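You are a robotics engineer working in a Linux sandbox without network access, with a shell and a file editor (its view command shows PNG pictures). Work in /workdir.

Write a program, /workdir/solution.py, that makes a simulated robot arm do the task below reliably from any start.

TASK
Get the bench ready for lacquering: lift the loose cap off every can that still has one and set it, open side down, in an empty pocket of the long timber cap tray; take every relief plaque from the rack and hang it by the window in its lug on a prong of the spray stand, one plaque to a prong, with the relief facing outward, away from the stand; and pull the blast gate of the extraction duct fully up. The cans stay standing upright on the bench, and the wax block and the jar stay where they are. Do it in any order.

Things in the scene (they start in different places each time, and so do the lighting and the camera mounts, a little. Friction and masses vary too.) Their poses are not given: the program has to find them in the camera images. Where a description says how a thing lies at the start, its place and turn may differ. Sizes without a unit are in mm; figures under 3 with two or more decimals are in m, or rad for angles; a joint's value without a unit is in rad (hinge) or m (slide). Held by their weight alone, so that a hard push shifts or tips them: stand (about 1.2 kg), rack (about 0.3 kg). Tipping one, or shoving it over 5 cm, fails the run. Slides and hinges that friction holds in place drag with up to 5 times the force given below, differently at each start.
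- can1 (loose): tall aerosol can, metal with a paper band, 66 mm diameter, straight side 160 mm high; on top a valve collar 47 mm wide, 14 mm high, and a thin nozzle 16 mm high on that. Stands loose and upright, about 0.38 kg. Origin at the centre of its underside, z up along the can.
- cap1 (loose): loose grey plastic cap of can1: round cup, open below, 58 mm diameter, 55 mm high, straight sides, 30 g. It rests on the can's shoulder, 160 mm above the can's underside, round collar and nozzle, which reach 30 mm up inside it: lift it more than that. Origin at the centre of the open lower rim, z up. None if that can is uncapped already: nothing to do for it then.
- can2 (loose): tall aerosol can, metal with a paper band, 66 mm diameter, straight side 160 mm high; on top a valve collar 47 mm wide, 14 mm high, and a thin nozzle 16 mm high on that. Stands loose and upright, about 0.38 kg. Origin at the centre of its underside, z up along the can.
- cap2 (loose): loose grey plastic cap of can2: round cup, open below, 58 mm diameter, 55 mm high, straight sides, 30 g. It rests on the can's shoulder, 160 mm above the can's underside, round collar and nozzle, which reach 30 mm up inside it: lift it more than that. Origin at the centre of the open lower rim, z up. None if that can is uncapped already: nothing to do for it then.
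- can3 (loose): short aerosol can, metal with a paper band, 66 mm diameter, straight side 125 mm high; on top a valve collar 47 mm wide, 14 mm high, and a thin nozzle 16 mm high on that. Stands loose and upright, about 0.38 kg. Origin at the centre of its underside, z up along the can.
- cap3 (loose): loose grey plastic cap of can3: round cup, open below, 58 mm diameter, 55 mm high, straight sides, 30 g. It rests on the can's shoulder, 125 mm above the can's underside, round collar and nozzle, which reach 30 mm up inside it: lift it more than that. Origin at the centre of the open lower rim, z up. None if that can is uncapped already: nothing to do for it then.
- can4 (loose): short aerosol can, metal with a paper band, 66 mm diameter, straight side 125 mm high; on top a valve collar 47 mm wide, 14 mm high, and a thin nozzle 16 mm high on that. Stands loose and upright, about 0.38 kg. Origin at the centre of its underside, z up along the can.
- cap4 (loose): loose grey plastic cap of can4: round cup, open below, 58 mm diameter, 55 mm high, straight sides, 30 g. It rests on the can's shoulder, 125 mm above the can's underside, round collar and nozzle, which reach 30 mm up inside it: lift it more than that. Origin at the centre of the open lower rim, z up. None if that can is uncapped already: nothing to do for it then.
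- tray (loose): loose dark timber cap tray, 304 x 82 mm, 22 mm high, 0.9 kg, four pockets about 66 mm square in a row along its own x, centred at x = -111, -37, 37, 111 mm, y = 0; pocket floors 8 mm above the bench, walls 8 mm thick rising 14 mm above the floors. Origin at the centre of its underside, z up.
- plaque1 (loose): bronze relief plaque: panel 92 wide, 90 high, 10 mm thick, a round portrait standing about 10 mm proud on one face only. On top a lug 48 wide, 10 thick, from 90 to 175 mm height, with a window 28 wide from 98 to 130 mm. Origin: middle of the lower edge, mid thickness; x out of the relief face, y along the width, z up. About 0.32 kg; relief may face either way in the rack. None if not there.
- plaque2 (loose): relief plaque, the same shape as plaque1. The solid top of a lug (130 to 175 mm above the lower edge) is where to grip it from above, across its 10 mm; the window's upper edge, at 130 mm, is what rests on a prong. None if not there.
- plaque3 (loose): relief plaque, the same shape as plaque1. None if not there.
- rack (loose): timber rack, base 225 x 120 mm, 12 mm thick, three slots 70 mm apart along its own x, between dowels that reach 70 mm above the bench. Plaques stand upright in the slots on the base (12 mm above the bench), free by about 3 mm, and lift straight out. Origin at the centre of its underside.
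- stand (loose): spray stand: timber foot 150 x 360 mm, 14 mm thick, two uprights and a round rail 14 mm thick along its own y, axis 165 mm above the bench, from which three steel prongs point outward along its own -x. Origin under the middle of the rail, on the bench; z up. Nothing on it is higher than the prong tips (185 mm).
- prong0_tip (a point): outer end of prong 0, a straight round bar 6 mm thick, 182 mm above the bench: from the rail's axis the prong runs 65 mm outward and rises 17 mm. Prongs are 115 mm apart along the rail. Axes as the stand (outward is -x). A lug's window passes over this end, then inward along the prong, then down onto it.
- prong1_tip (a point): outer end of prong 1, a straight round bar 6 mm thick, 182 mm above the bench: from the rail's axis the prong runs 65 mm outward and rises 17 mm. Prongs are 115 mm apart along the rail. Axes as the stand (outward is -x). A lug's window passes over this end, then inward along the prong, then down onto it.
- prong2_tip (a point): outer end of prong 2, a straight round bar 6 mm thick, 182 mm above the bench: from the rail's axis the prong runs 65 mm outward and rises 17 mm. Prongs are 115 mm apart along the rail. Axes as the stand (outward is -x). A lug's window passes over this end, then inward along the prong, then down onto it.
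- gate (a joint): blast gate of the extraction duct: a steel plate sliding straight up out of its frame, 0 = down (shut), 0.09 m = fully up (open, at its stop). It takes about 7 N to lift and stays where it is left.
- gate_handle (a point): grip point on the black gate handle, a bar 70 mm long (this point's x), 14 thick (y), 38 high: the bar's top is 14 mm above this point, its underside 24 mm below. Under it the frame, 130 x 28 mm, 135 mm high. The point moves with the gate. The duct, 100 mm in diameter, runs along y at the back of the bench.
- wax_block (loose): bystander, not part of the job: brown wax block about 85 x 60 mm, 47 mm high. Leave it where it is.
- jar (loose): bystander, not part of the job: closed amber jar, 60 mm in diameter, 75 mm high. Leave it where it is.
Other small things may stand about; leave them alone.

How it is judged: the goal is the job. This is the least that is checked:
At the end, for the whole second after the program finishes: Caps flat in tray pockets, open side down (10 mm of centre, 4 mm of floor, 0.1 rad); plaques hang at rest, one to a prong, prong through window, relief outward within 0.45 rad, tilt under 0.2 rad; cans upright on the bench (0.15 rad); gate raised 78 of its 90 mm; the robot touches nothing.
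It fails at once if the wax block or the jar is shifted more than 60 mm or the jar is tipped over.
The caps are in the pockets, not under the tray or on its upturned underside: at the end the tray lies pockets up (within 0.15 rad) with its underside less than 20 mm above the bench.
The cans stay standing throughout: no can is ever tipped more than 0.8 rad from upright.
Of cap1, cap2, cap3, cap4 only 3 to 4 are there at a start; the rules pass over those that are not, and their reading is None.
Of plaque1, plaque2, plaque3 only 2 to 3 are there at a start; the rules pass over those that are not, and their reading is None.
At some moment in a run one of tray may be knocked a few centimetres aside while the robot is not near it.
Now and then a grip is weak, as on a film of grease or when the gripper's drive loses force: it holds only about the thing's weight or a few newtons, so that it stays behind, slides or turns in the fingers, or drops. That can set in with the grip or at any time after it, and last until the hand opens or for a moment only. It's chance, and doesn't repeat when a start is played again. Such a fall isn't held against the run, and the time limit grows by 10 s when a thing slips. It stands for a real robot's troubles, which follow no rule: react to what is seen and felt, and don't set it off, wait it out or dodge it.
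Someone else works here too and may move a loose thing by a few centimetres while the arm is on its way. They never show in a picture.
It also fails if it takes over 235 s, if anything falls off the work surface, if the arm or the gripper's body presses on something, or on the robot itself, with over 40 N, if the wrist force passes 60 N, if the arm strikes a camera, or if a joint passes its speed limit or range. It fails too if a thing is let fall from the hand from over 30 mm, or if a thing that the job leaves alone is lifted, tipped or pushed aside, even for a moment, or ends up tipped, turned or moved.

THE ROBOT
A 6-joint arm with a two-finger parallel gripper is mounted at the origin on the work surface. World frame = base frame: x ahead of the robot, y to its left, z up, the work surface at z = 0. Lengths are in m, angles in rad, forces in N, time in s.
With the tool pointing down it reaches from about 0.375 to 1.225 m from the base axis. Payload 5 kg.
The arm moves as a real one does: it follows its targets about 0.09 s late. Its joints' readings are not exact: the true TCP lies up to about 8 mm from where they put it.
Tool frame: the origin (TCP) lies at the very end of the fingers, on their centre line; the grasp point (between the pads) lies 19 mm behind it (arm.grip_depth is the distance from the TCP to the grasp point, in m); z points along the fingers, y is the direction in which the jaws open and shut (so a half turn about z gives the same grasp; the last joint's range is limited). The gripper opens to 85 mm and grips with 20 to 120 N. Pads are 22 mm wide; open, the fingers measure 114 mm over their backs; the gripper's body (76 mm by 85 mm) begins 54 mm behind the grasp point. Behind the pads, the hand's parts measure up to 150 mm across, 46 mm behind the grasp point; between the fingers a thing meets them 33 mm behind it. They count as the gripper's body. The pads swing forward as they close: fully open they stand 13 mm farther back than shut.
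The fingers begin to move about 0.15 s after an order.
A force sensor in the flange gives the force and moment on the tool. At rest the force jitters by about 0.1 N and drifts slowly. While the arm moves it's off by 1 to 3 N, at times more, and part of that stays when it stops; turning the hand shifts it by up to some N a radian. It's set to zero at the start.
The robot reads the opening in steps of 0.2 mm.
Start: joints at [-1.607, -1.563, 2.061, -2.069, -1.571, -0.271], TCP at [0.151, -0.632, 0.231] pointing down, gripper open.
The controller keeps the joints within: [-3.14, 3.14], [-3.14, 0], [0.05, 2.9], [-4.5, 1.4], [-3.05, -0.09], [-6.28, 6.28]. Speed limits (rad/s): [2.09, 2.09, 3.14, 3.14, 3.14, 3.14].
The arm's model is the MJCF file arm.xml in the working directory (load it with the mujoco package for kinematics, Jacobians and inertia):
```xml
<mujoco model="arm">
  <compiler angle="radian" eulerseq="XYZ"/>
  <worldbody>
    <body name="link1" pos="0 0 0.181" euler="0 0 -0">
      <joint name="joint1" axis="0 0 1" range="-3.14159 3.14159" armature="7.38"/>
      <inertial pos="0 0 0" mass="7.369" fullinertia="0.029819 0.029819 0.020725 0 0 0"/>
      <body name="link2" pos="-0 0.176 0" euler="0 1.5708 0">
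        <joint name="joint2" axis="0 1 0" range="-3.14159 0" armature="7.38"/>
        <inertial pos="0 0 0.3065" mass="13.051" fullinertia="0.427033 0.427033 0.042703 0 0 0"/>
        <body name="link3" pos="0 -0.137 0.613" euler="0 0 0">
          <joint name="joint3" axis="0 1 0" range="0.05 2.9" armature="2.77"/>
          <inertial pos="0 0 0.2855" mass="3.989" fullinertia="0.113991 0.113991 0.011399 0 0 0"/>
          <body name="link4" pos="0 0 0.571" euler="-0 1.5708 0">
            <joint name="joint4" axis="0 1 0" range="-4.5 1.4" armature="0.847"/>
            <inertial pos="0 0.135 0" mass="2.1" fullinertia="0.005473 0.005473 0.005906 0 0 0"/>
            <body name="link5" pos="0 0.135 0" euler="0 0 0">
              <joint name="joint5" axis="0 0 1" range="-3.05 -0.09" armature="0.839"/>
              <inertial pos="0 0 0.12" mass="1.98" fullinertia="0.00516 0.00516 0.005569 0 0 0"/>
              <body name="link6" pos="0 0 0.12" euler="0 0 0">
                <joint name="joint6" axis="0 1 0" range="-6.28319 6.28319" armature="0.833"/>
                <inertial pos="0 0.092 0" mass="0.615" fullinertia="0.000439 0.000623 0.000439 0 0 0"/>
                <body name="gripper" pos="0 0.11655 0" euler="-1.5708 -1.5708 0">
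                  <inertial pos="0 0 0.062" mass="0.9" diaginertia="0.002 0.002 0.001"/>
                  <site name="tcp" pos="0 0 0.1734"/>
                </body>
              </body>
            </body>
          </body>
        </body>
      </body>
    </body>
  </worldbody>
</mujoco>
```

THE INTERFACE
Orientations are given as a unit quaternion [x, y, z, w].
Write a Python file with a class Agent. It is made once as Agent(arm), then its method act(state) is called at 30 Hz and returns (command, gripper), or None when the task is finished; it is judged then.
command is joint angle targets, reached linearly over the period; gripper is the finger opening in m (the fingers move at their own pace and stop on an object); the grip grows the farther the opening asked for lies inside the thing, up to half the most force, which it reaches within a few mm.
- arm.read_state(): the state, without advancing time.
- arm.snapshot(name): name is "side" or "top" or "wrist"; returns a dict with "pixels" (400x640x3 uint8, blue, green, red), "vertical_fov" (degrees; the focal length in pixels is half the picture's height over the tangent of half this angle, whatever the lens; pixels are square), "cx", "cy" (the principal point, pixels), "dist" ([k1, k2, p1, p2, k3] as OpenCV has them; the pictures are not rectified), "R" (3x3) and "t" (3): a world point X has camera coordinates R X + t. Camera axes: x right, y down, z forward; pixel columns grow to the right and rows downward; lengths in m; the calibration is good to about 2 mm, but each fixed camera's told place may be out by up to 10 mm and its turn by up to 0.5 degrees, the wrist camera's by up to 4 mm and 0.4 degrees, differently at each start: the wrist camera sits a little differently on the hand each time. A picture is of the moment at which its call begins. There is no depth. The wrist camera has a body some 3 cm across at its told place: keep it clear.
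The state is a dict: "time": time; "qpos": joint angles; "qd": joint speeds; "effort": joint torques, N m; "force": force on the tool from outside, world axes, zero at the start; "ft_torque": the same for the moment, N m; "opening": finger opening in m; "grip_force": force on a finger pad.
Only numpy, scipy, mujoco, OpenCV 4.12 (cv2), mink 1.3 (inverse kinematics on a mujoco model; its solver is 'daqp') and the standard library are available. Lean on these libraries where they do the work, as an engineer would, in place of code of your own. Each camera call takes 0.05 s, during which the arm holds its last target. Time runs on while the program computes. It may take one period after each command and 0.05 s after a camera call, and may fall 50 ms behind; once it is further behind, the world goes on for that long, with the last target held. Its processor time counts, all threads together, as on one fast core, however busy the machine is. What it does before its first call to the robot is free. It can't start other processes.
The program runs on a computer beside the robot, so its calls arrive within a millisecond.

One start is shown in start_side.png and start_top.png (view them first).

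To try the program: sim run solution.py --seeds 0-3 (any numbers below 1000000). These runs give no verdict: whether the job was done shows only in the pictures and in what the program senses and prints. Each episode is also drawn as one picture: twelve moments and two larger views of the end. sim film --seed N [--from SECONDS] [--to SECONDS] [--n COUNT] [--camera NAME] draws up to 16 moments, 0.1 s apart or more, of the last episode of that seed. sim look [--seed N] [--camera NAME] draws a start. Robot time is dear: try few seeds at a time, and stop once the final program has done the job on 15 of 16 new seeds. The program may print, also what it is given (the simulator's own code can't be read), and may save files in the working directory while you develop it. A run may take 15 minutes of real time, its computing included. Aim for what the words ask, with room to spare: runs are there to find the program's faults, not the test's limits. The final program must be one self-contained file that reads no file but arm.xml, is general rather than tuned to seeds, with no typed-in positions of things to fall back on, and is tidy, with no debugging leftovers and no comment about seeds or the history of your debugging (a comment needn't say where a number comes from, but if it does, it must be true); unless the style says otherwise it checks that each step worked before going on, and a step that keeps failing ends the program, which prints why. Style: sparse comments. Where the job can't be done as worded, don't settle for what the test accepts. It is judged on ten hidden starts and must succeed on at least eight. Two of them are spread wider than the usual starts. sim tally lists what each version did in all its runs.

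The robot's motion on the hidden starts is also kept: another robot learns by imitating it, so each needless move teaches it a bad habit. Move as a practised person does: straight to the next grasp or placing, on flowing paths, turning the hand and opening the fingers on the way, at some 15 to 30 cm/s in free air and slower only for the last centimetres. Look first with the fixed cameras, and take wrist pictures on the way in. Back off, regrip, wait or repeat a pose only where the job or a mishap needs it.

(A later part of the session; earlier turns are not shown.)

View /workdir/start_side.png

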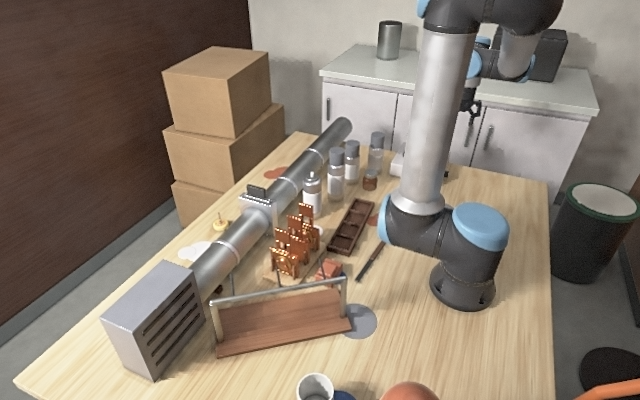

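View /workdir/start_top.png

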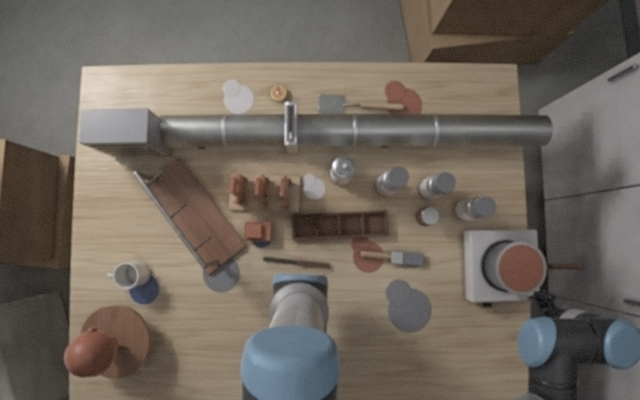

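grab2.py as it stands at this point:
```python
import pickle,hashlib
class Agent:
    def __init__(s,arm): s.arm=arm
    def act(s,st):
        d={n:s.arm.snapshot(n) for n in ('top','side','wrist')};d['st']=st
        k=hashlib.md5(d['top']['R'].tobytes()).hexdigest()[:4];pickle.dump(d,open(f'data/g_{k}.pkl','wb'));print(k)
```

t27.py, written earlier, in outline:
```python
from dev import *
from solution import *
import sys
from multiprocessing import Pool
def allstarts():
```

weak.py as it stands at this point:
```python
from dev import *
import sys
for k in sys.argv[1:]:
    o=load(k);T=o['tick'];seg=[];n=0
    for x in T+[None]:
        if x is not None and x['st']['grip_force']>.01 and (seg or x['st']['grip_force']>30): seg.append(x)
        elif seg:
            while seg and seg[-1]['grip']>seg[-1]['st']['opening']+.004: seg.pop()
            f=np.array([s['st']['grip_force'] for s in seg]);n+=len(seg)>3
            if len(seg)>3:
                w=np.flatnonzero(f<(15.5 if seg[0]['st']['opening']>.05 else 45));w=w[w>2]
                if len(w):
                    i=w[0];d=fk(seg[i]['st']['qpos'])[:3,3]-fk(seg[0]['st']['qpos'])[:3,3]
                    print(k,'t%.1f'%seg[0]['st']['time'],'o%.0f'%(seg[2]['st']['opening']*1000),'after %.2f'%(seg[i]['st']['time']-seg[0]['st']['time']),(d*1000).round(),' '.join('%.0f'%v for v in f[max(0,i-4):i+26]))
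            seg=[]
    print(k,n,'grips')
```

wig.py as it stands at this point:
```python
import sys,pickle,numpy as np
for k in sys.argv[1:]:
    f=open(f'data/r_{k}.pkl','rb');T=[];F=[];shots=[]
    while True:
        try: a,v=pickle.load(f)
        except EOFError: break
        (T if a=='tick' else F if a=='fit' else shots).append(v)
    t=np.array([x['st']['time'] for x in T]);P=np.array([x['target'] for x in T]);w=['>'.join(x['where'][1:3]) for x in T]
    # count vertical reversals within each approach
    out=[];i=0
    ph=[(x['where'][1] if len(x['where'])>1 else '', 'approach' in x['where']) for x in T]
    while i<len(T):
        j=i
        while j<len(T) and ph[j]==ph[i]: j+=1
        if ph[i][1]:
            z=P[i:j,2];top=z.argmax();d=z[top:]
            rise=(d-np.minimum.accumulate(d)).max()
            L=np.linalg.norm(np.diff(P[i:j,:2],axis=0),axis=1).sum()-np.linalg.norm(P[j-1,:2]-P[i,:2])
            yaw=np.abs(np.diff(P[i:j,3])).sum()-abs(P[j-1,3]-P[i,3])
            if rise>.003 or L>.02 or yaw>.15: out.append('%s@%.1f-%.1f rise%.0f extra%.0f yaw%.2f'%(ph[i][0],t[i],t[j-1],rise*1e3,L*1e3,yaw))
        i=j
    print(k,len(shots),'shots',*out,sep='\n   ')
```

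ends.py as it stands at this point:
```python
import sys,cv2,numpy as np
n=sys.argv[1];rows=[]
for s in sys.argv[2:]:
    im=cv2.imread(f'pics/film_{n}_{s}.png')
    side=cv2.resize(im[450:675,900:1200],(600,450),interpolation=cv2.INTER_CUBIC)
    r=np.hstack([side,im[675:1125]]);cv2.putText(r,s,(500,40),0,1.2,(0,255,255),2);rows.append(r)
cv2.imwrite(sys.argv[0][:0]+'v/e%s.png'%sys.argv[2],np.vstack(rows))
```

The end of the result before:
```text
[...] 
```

```bash
cd /workdir && grep -h -B3 "8afc" /tmp/bash_jobs.*/*/stdout 2>/dev/null | grep "^seed" | head -2; mkdir -p data/old; mv data/g_*.pkl data/old/; sim run grab2.py --seeds 136-165 | grep -A3 "ran" | grep -v "peaks\|printed\|--" | paste - - | awk '{print $2,$NF}' | tr '\n' ' '; cat > t37.py <<'EOF'
from t27 import *
if __name__=='__main__':
    D=[(f[7:11],pickle.load(open(f,'rb'))) for f in sorted(glob.glob('data/g_*.pkl'))]
    R=Pool(6).map(one,D);print(*[r[0] for r in R],sep='; ');sheet([r[1] for r in R],4,'v/a.png')
EOF
python t37.py
```

View /workdir/v/a.png

```text
136: 3841 137: 6f84 138: d87f 139: f436 140: 6c7a 141: a453 142: c336 143: 6e27 144: 1489 145: 8984 146: ccad 147: 9df8 148: 787b 149: 93d9 150: bd7d 151: 7b73 152: 57cd 153: 5350 154: 088b 155: 058f 156: fcd6 157: af15 158: af3f 159: e8ab 160: 9e99 161: a345 162: ad84 163: c99e 164: a472 165: 56b8 058f 3.0s 3 mc0 mj1 wc0.61; 088b 2.8s 3 mc0 mj1 wc0.51; 1489 2.7s 2 mc0 mj1 wc0.57; 3841 2.8s 3 mc0 mj1 wc0.49; 5350 2.7s 3 mc0 mj1 wc0.62; 56b8 2.7s 3 mc0 mj1 wc0.51; 57cd 2.7s 3 mc0 mj1 wc0.60; 6c7a 2.8s 3 mc0 mj1 wc0.49; 6e27 2.7s 3 mc0 mj1 wc0.49; 6f84 3.0s 3 mc0 mj1 wc0.60; 787b 3.0s 3 mc0 mj1 wc0.50; 7b73 2.8s 3 mc0 mj1 wc0.52; 8984 2.7s 2 mc0 mj1 wc0.63; 93d9 2.7s 2 mc0 mj1 wc0.52; 9df8 2.7s 2 mc0 mj1 wc0.62; 9e99 3.2s 3 mc0 mj1 wc0.57; a345 2.4s 2 mc0 mj1 wc0.65; a453 2.7s 2 mc0 mj1 wc0.61; a472 3.0s 2 mc0 mj1 wc0.56; ad84 2.7s 2 mc0 mj1 wc0.56; af15 2.4s 2 mc0 mj1 wc0.51; af3f 2.4s 3 mc0 mj1 wc0.61; bd7d 2.8s 2 mc0 mj1 wc0.50; c336 3.8s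 3 mc0 mj1 wc0.60; c99e 2.6s 2 mc0 mj1 wc0.54; ccad 3.1s 3 mc0 mj1 wc0.63; d87f 2.8s 3 mc0 mj1 wc0.53; e8ab 2.5s 3 mc0 mj1 wc0.55; f436 2.4s 3 mc0 mj1 wc0.55; fcd6 3.3s 3 mc0 mj1 wc0.63
```

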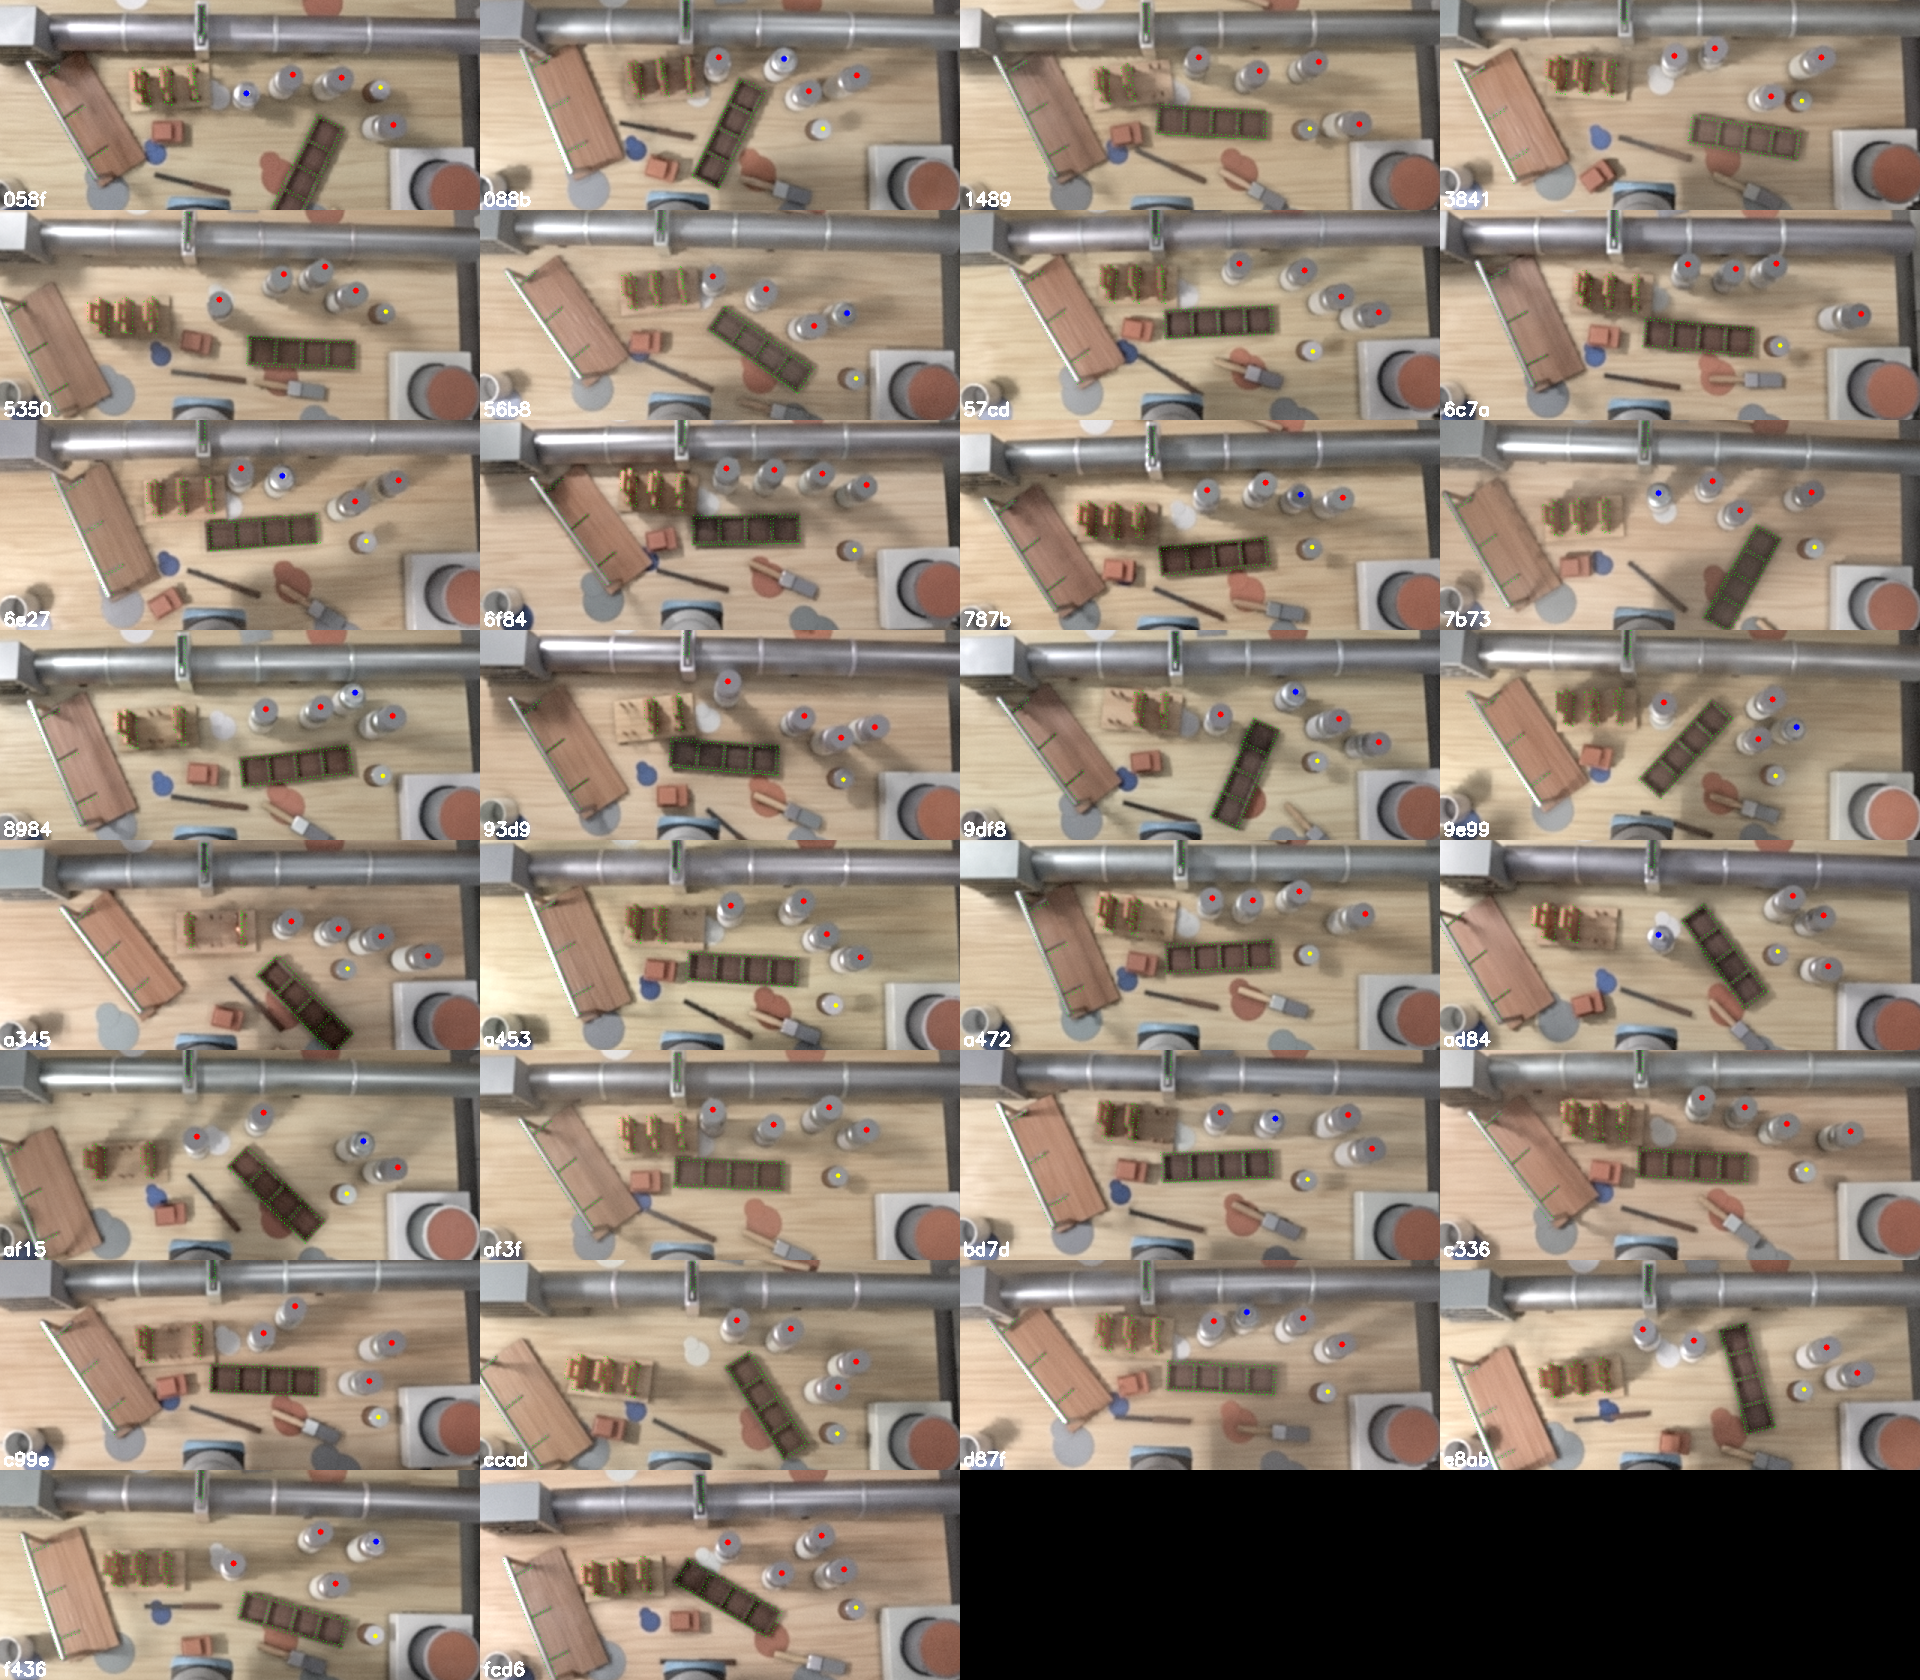

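```bash
cd /workdir && ls -tr data/old | grep -n 8afc; ls -tr data/g_* | head -8; grep -l 8afc /tmp/bash_jobs.*/*/stdout | head -3
```

```text
8:g_8afc.pkl
data/g_f436.pkl
data/g_d87f.pkl
data/g_3841.pkl
data/g_6f84.pkl
data/g_6c7a.pkl
data/g_a453.pkl
data/g_c336.pkl
data/g_6e27.pkl
/tmp/bash_jobs.1000/505ed52f460e/stdout
```

```bash
cd /workdir && grep -n "8afc" /tmp/bash_jobs.1000/505ed52f460e/stdout | head -3; ls -tr data/old | head -12 | tr '\n' ' '; for s in 104 105 106 107; do sim look --seed $s --camera top; done; python - <<'EOF'
import cv2,glob,pickle,numpy as np,os
d=pickle.load(open('data/old/g_8afc.pkl','rb'))['top']['pixels']
for f in sorted(glob.glob('pics/*'),key=os.path.getmtime)[-4:]:
    im=cv2.imread(f);print(f,im.shape,np.abs(cv2.resize(im,(640,400)).astype(float)-d).mean())
EOF
```

```text
g_a50a.pkl g_2386.pkl g_c447.pkl g_73f6.pkl g_7f5a.pkl g_c971.pkl g_3ae0.pkl g_8afc.pkl g_d82d.pkl g_6c53.pkl g_da2d.pkl g_d055.pkl picture: /workdir/pics/look_1.png
picture: /workdir/pics/look_2.png
picture: /workdir/pics/look_3.png
picture: /workdir/pics/look_4.png
pics/look_1.png (400, 640, 3) 23.09019921875
pics/look_2.png (400, 640, 3) 24.643916666666666
pics/look_3.png (400, 640, 3) 27.906654947916667
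pics/look_4.png (400, 640, 3) 0.0
grep: /tmp/bash_jobs.1000/505ed52f460e/stdout: No such file or directory
```

```bash
cd /workdir && sim run trial.py --seeds 37,41,107,155,161
```

```text
seed 37: ran (52.27 s, 2.08 s of it while the program computed)
  peaks (forces smoothed over 0.04 s; joint_speed as a share of its limit): {'wrist_N': 23.72, 'joint_speed': 0.62}
  printed:
    log a245
     50.97 Done
seed 41: ran (55.48 s, 2.55 s of it while the program computed)
  peaks (forces smoothed over 0.04 s; joint_speed as a share of its limit): {'wrist_N': 23.45, 'joint_speed': 0.57}; upsets: ['tray was moved 15 mm at 5.0 s']
  printed:
    log 9fd4
     54.18 Done
seed 107: ran (59.42 s, 2.02 s of it while the program computed)
  peaks (forces smoothed over 0.04 s; joint_speed as a share of its limit): {'wrist_N': 28.13, 'joint_speed': 0.67}; upsets: ['tray knocked at 15.8 s']
  printed:
    log 8afc
     29.25 Trying to take a cap: the can is not where it was seen
     58.12 Done
seed 155: ran (51.88 s, 1.41 s of it while the program computed)
  peaks (forces smoothed over 0.04 s; joint_speed as a share of its limit): {'wrist_N': 21.28, 'joint_speed': 0.58}
  printed:
    log 058f
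     50.58 Done
seed 161: ran (51.23 s, 1.36 s of it while the program computed)
  peaks (forces smoothed over 0.04 s; joint_speed as a share of its limit): {'wrist_N': 23.76, 'joint_speed': 0.49}; upsets: ['tray was moved 34 mm at 5.4 s', 'tray knocked at 24.2 s']
  printed:
    log a345
     49.92 Done
seed 37 drawn, picture: /workdir/pics/film_147_37.png
seed 41 drawn, picture: /workdir/pics/film_147_41.png
seed 107 drawn, picture: /workdir/pics/film_147_107.png
seed 155 drawn, picture: /workdir/pics/film_147_155.png
seed 161 drawn, picture: /workdir/pics/film_147_161.png
5 run
```

```bash
cd /workdir && python weak.py a245 9fd4 8afc 058f a345; python wig.py a245 9fd4 8afc 058f a345 | grep @; python ends.py 147 37 41 107 155 161; md5sum solution.py; sim run solution.py --seeds 42-49
```

View /workdir/v/e37.png

```text
a245 7 grips
9fd4 7 grips
8afc 7 grips
058f t4.3 o57 after 0.57 [-1.  2. 34.] 64 62 59 49 15 6 5 22 35 35 35 63 64 64 64 64 64 64 62 58 48 44 40 40 37 34 32 30 28 27
058f t16.9 o57 after 0.57 [-2. -0. 35.] 64 63 62 35 11 5 22 35 35 35 64 64 64 64 64 64 64 60 56 52 47 43 40 36 33 31 29 27 25 24
058f 7 grips
a345 7 grips
   pick_cap@0.0-4.6 rise0 extra20 yaw0.00
   place_cap@5.6-7.4 rise0 extra48 yaw0.00
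   place_plaque@33.6-37.0 rise1 extra30 yaw0.00
   place_cap@4.3-6.7 rise0 extra56 yaw0.00
e1d29db6ec940453368ab259536e082a  solution.py
seed 42: ran (54.24 s, 2.11 s of it while the program computed)
  peaks (forces smoothed over 0.04 s; joint_speed as a share of its limit): {'wrist_N': 22.3, 'joint_speed': 0.56}; upsets: ['tray knocked at 16.3 s']
  printed:
    Done
seed 43: ran (58.48 s, 2.04 s of it while the program computed)
  peaks (forces smoothed over 0.04 s; joint_speed as a share of its limit): {'wrist_N': 17.53, 'joint_speed': 0.58}; upsets: ['tray knocked at 36.7 s']
  printed:
    Done
seed 44: ran (54.83 s, 2.12 s of it while the program computed)
  peaks (forces smoothed over 0.04 s; joint_speed as a share of its limit): {'wrist_N': 19.33, 'joint_speed': 0.59}; upsets: ['tray knocked at 16.7 s']
  printed:
    Done
seed 45: ran (46.12 s, 2.27 s of it while the program computed)
  peaks (forces smoothed over 0.04 s; joint_speed as a share of its limit): {'wrist_N': 20.55, 'joint_speed': 0.56}; upsets: ['tray knocked at 31.1 s']
  printed:
    Done
seed 46: ran (65.88 s, 1.93 s of it while the program computed)
  peaks (forces smoothed over 0.04 s; joint_speed as a share of its limit): {'wrist_N': 20.76, 'joint_speed': 0.57}; upsets: ['tray knocked at 24.1 s']
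  printed:
    Trying to set a cap in the tray: the tray is not where it was seen
    Done
seed 47: ran (63.84 s, 1.99 s of it while the program computed)
  peaks (forces smoothed over 0.04 s; joint_speed as a share of its limit): {'wrist_N': 30.41, 'joint_speed': 0.6}; upsets: ['tray knocked at 38.2 s']
  printed:
    Trying to take a plaque: the last thing is not where it was put
    Trying to take a plaque: the last thing is not where it was put
    Done
seed 48: ran (50.82 s, 1.78 s of it while the program computed)
  peaks (forces smoothed over 0.04 s; joint_speed as a share of its limit): {'wrist_N': 24.18, 'joint_speed': 0.59}; upsets: ['tray was moved 16 mm at 6.2 s']
  printed:
    Done
seed 49: ran (47.68 s, 2.0 s of it while the program computed)
  peaks (forces smoothed over 0.04 s; joint_speed as a share of its limit): {'wrist_N': 24.97, 'joint_speed': 0.59}; upsets: ['tray was moved 26 mm at 7.1 s']
  printed:
    Done
seed 42 drawn, picture: /workdir/pics/film_155_42.png
seed 43 drawn, picture: /workdir/pics/film_155_43.png
seed 44 drawn, picture: /workdir/pics/film_155_44.png
seed 45 drawn, picture: /workdir/pics/film_155_45.png
seed 46 drawn, picture: /workdir/pics/film_155_46.png
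seed 47 drawn, picture: /workdir/pics/film_155_47.png
seed 48 drawn, picture: /workdir/pics/film_155_48.png
seed 49 drawn, picture: /workdir/pics/film_155_49.png
8 run
```

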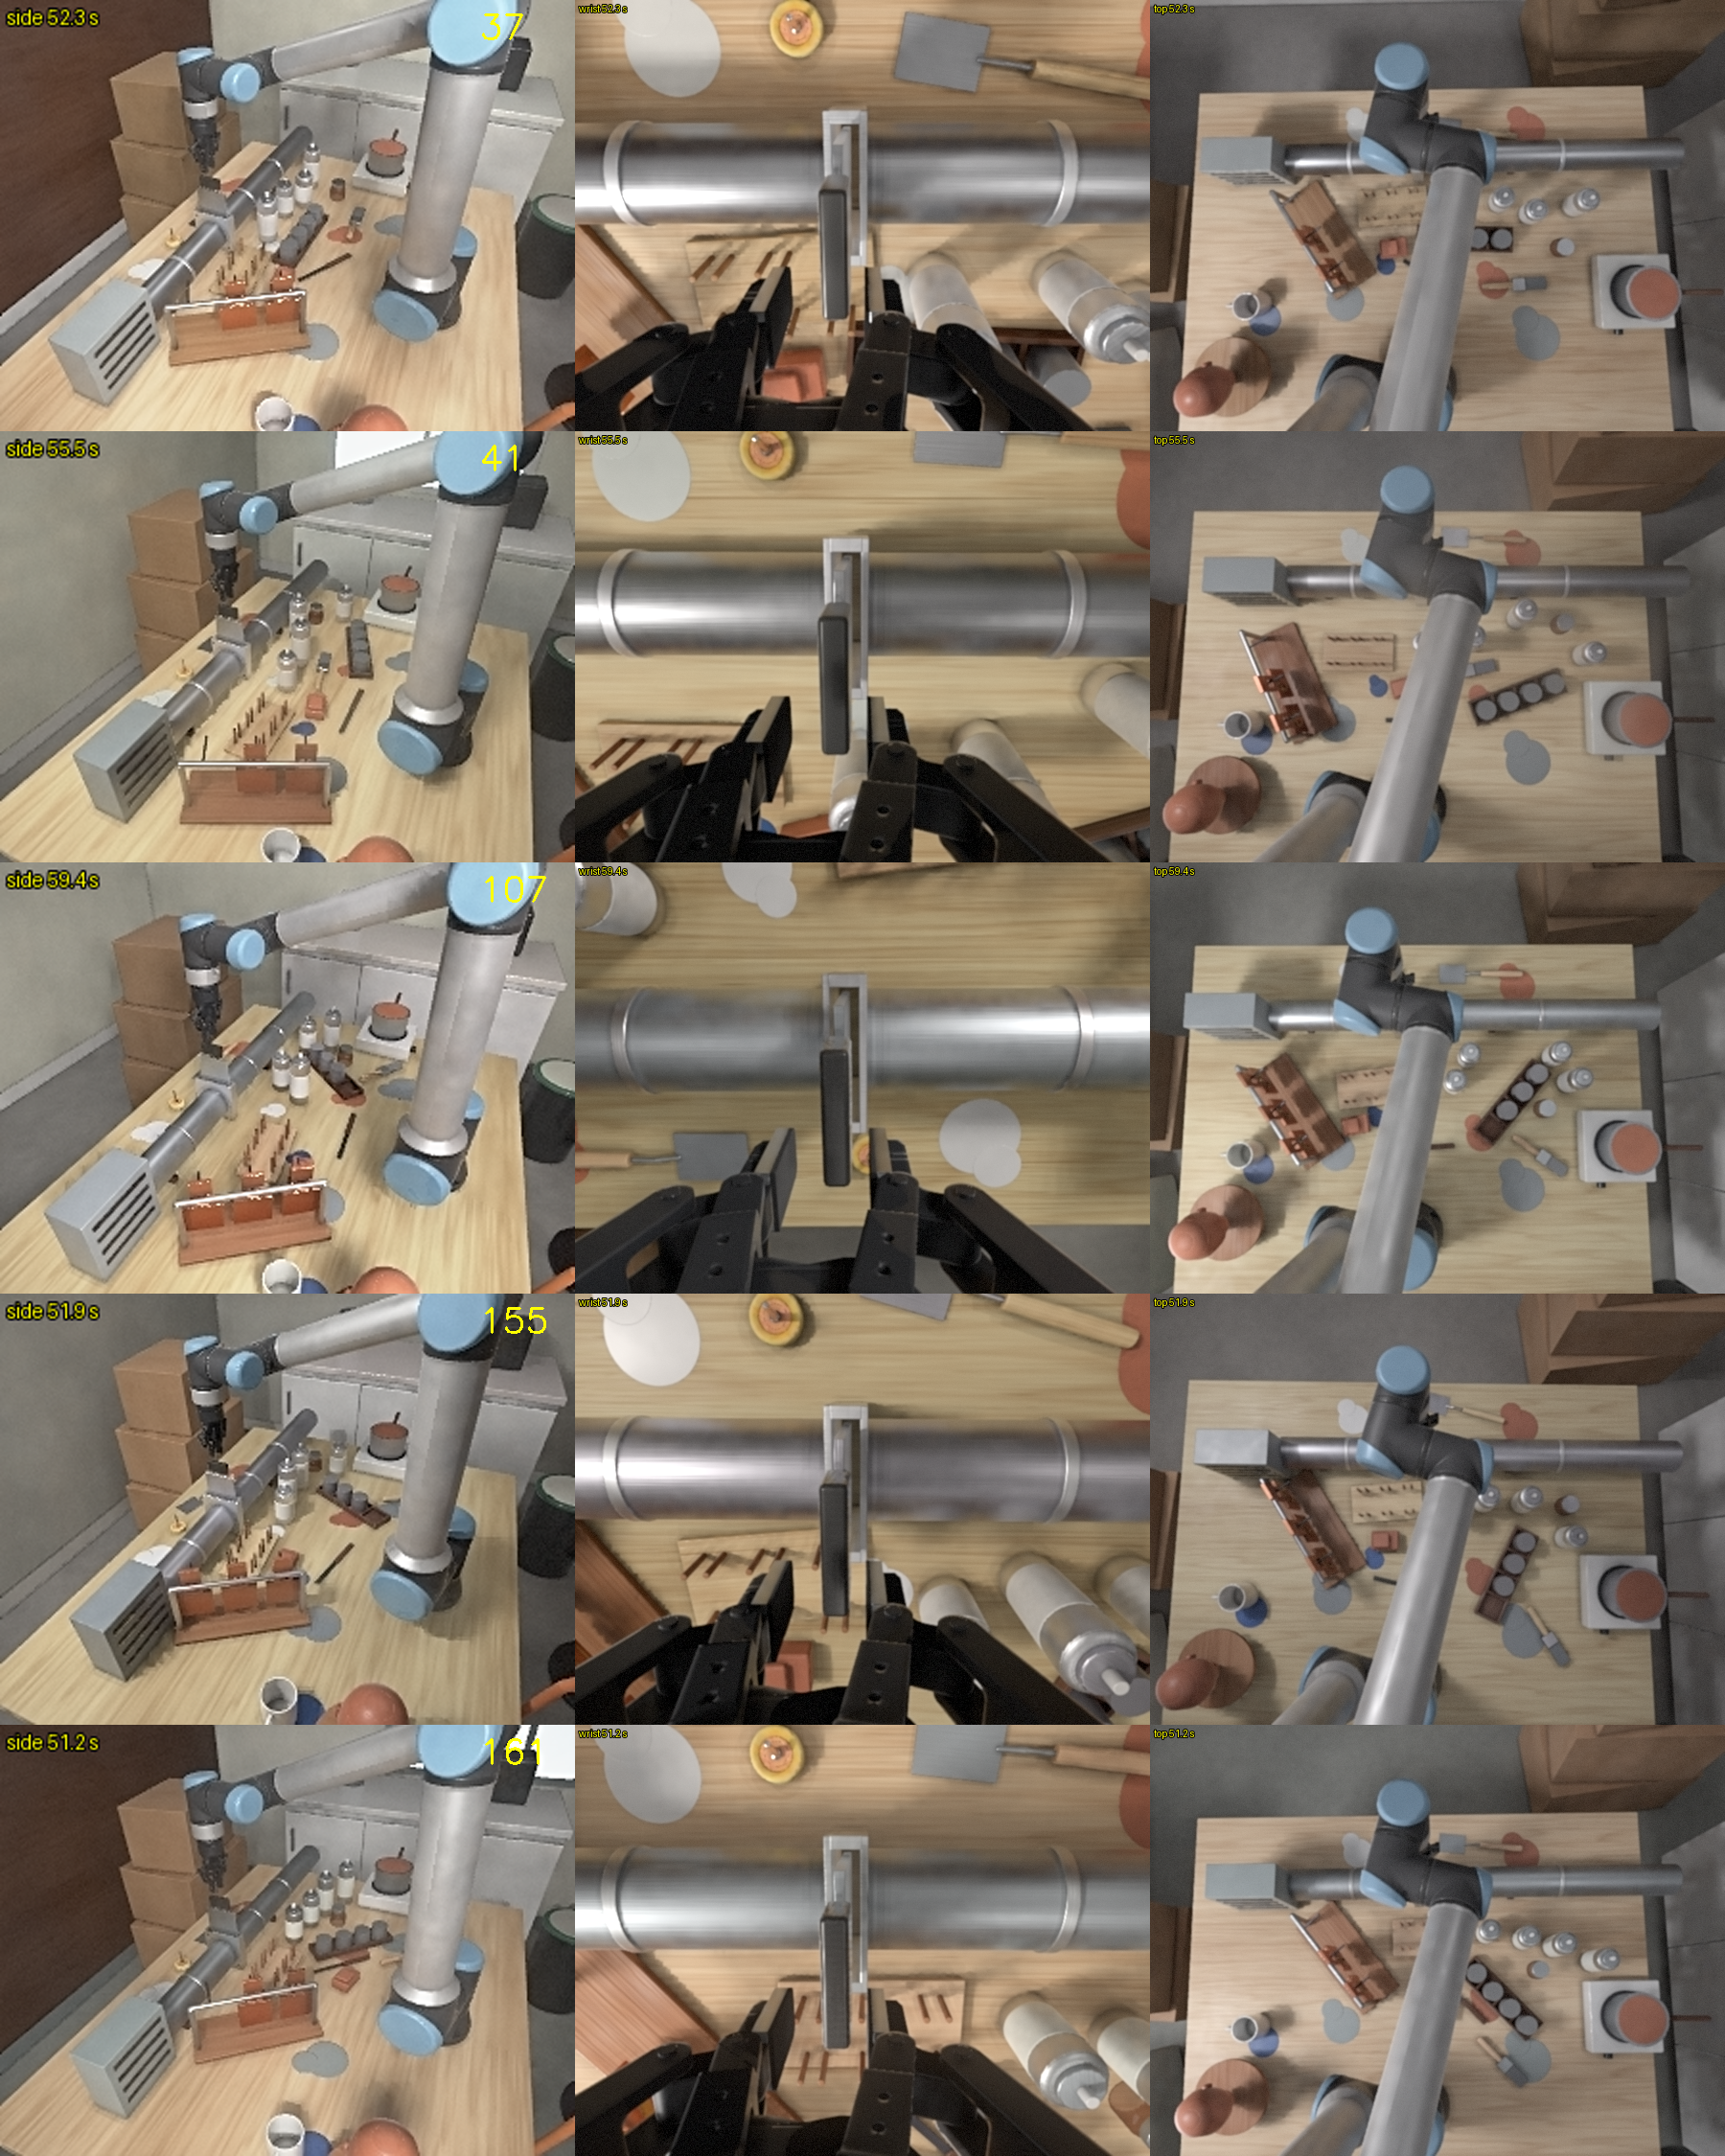

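```bash
cd /workdir && python ends.py 155 42 43 44 45; python ends.py 155 46 47 48 49; sim tally | tail -2; sim run trial.py --seeds 46,47
```

View /workdir/v/e42.png

View /workdir/v/e46.png

```text
version 20, trial.py: 5 runs, on seeds 37,41,107,155,161; peak wrist force 28 N, highest fall 0 mm, largest shift of a thing to be left alone 0 mm
version 21, solution.py as it stands: 8 runs, on seeds 42-49; peak wrist force 30 N, highest fall 0 mm, largest shift of a thing to be left alone 12 mm
seed 46: ran (62.42 s, 1.4 s of it while the program computed)
  peaks (forces smoothed over 0.04 s; joint_speed as a share of its limit): {'wrist_N': 20.28, 'joint_speed': 0.57}; upsets: ['tray knocked at 24.1 s']
  printed:
    log 1166
     61.12 Done
seed 47: ran (63.13 s, 1.23 s of it while the program computed)
  peaks (forces smoothed over 0.04 s; joint_speed as a share of its limit): {'wrist_N': 20.05, 'joint_speed': 0.6}; upsets: ['tray knocked at 38.2 s']
  printed:
    log a7a9
     37.38 Trying to take a plaque: the last thing is not where it was put
     46.13 Trying to take a plaque: the last thing is not where it was put
     61.83 Done
seed 46 drawn, picture: /workdir/pics/film_157_46.png
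seed 47 drawn, picture: /workdir/pics/film_157_47.png
2 run
```

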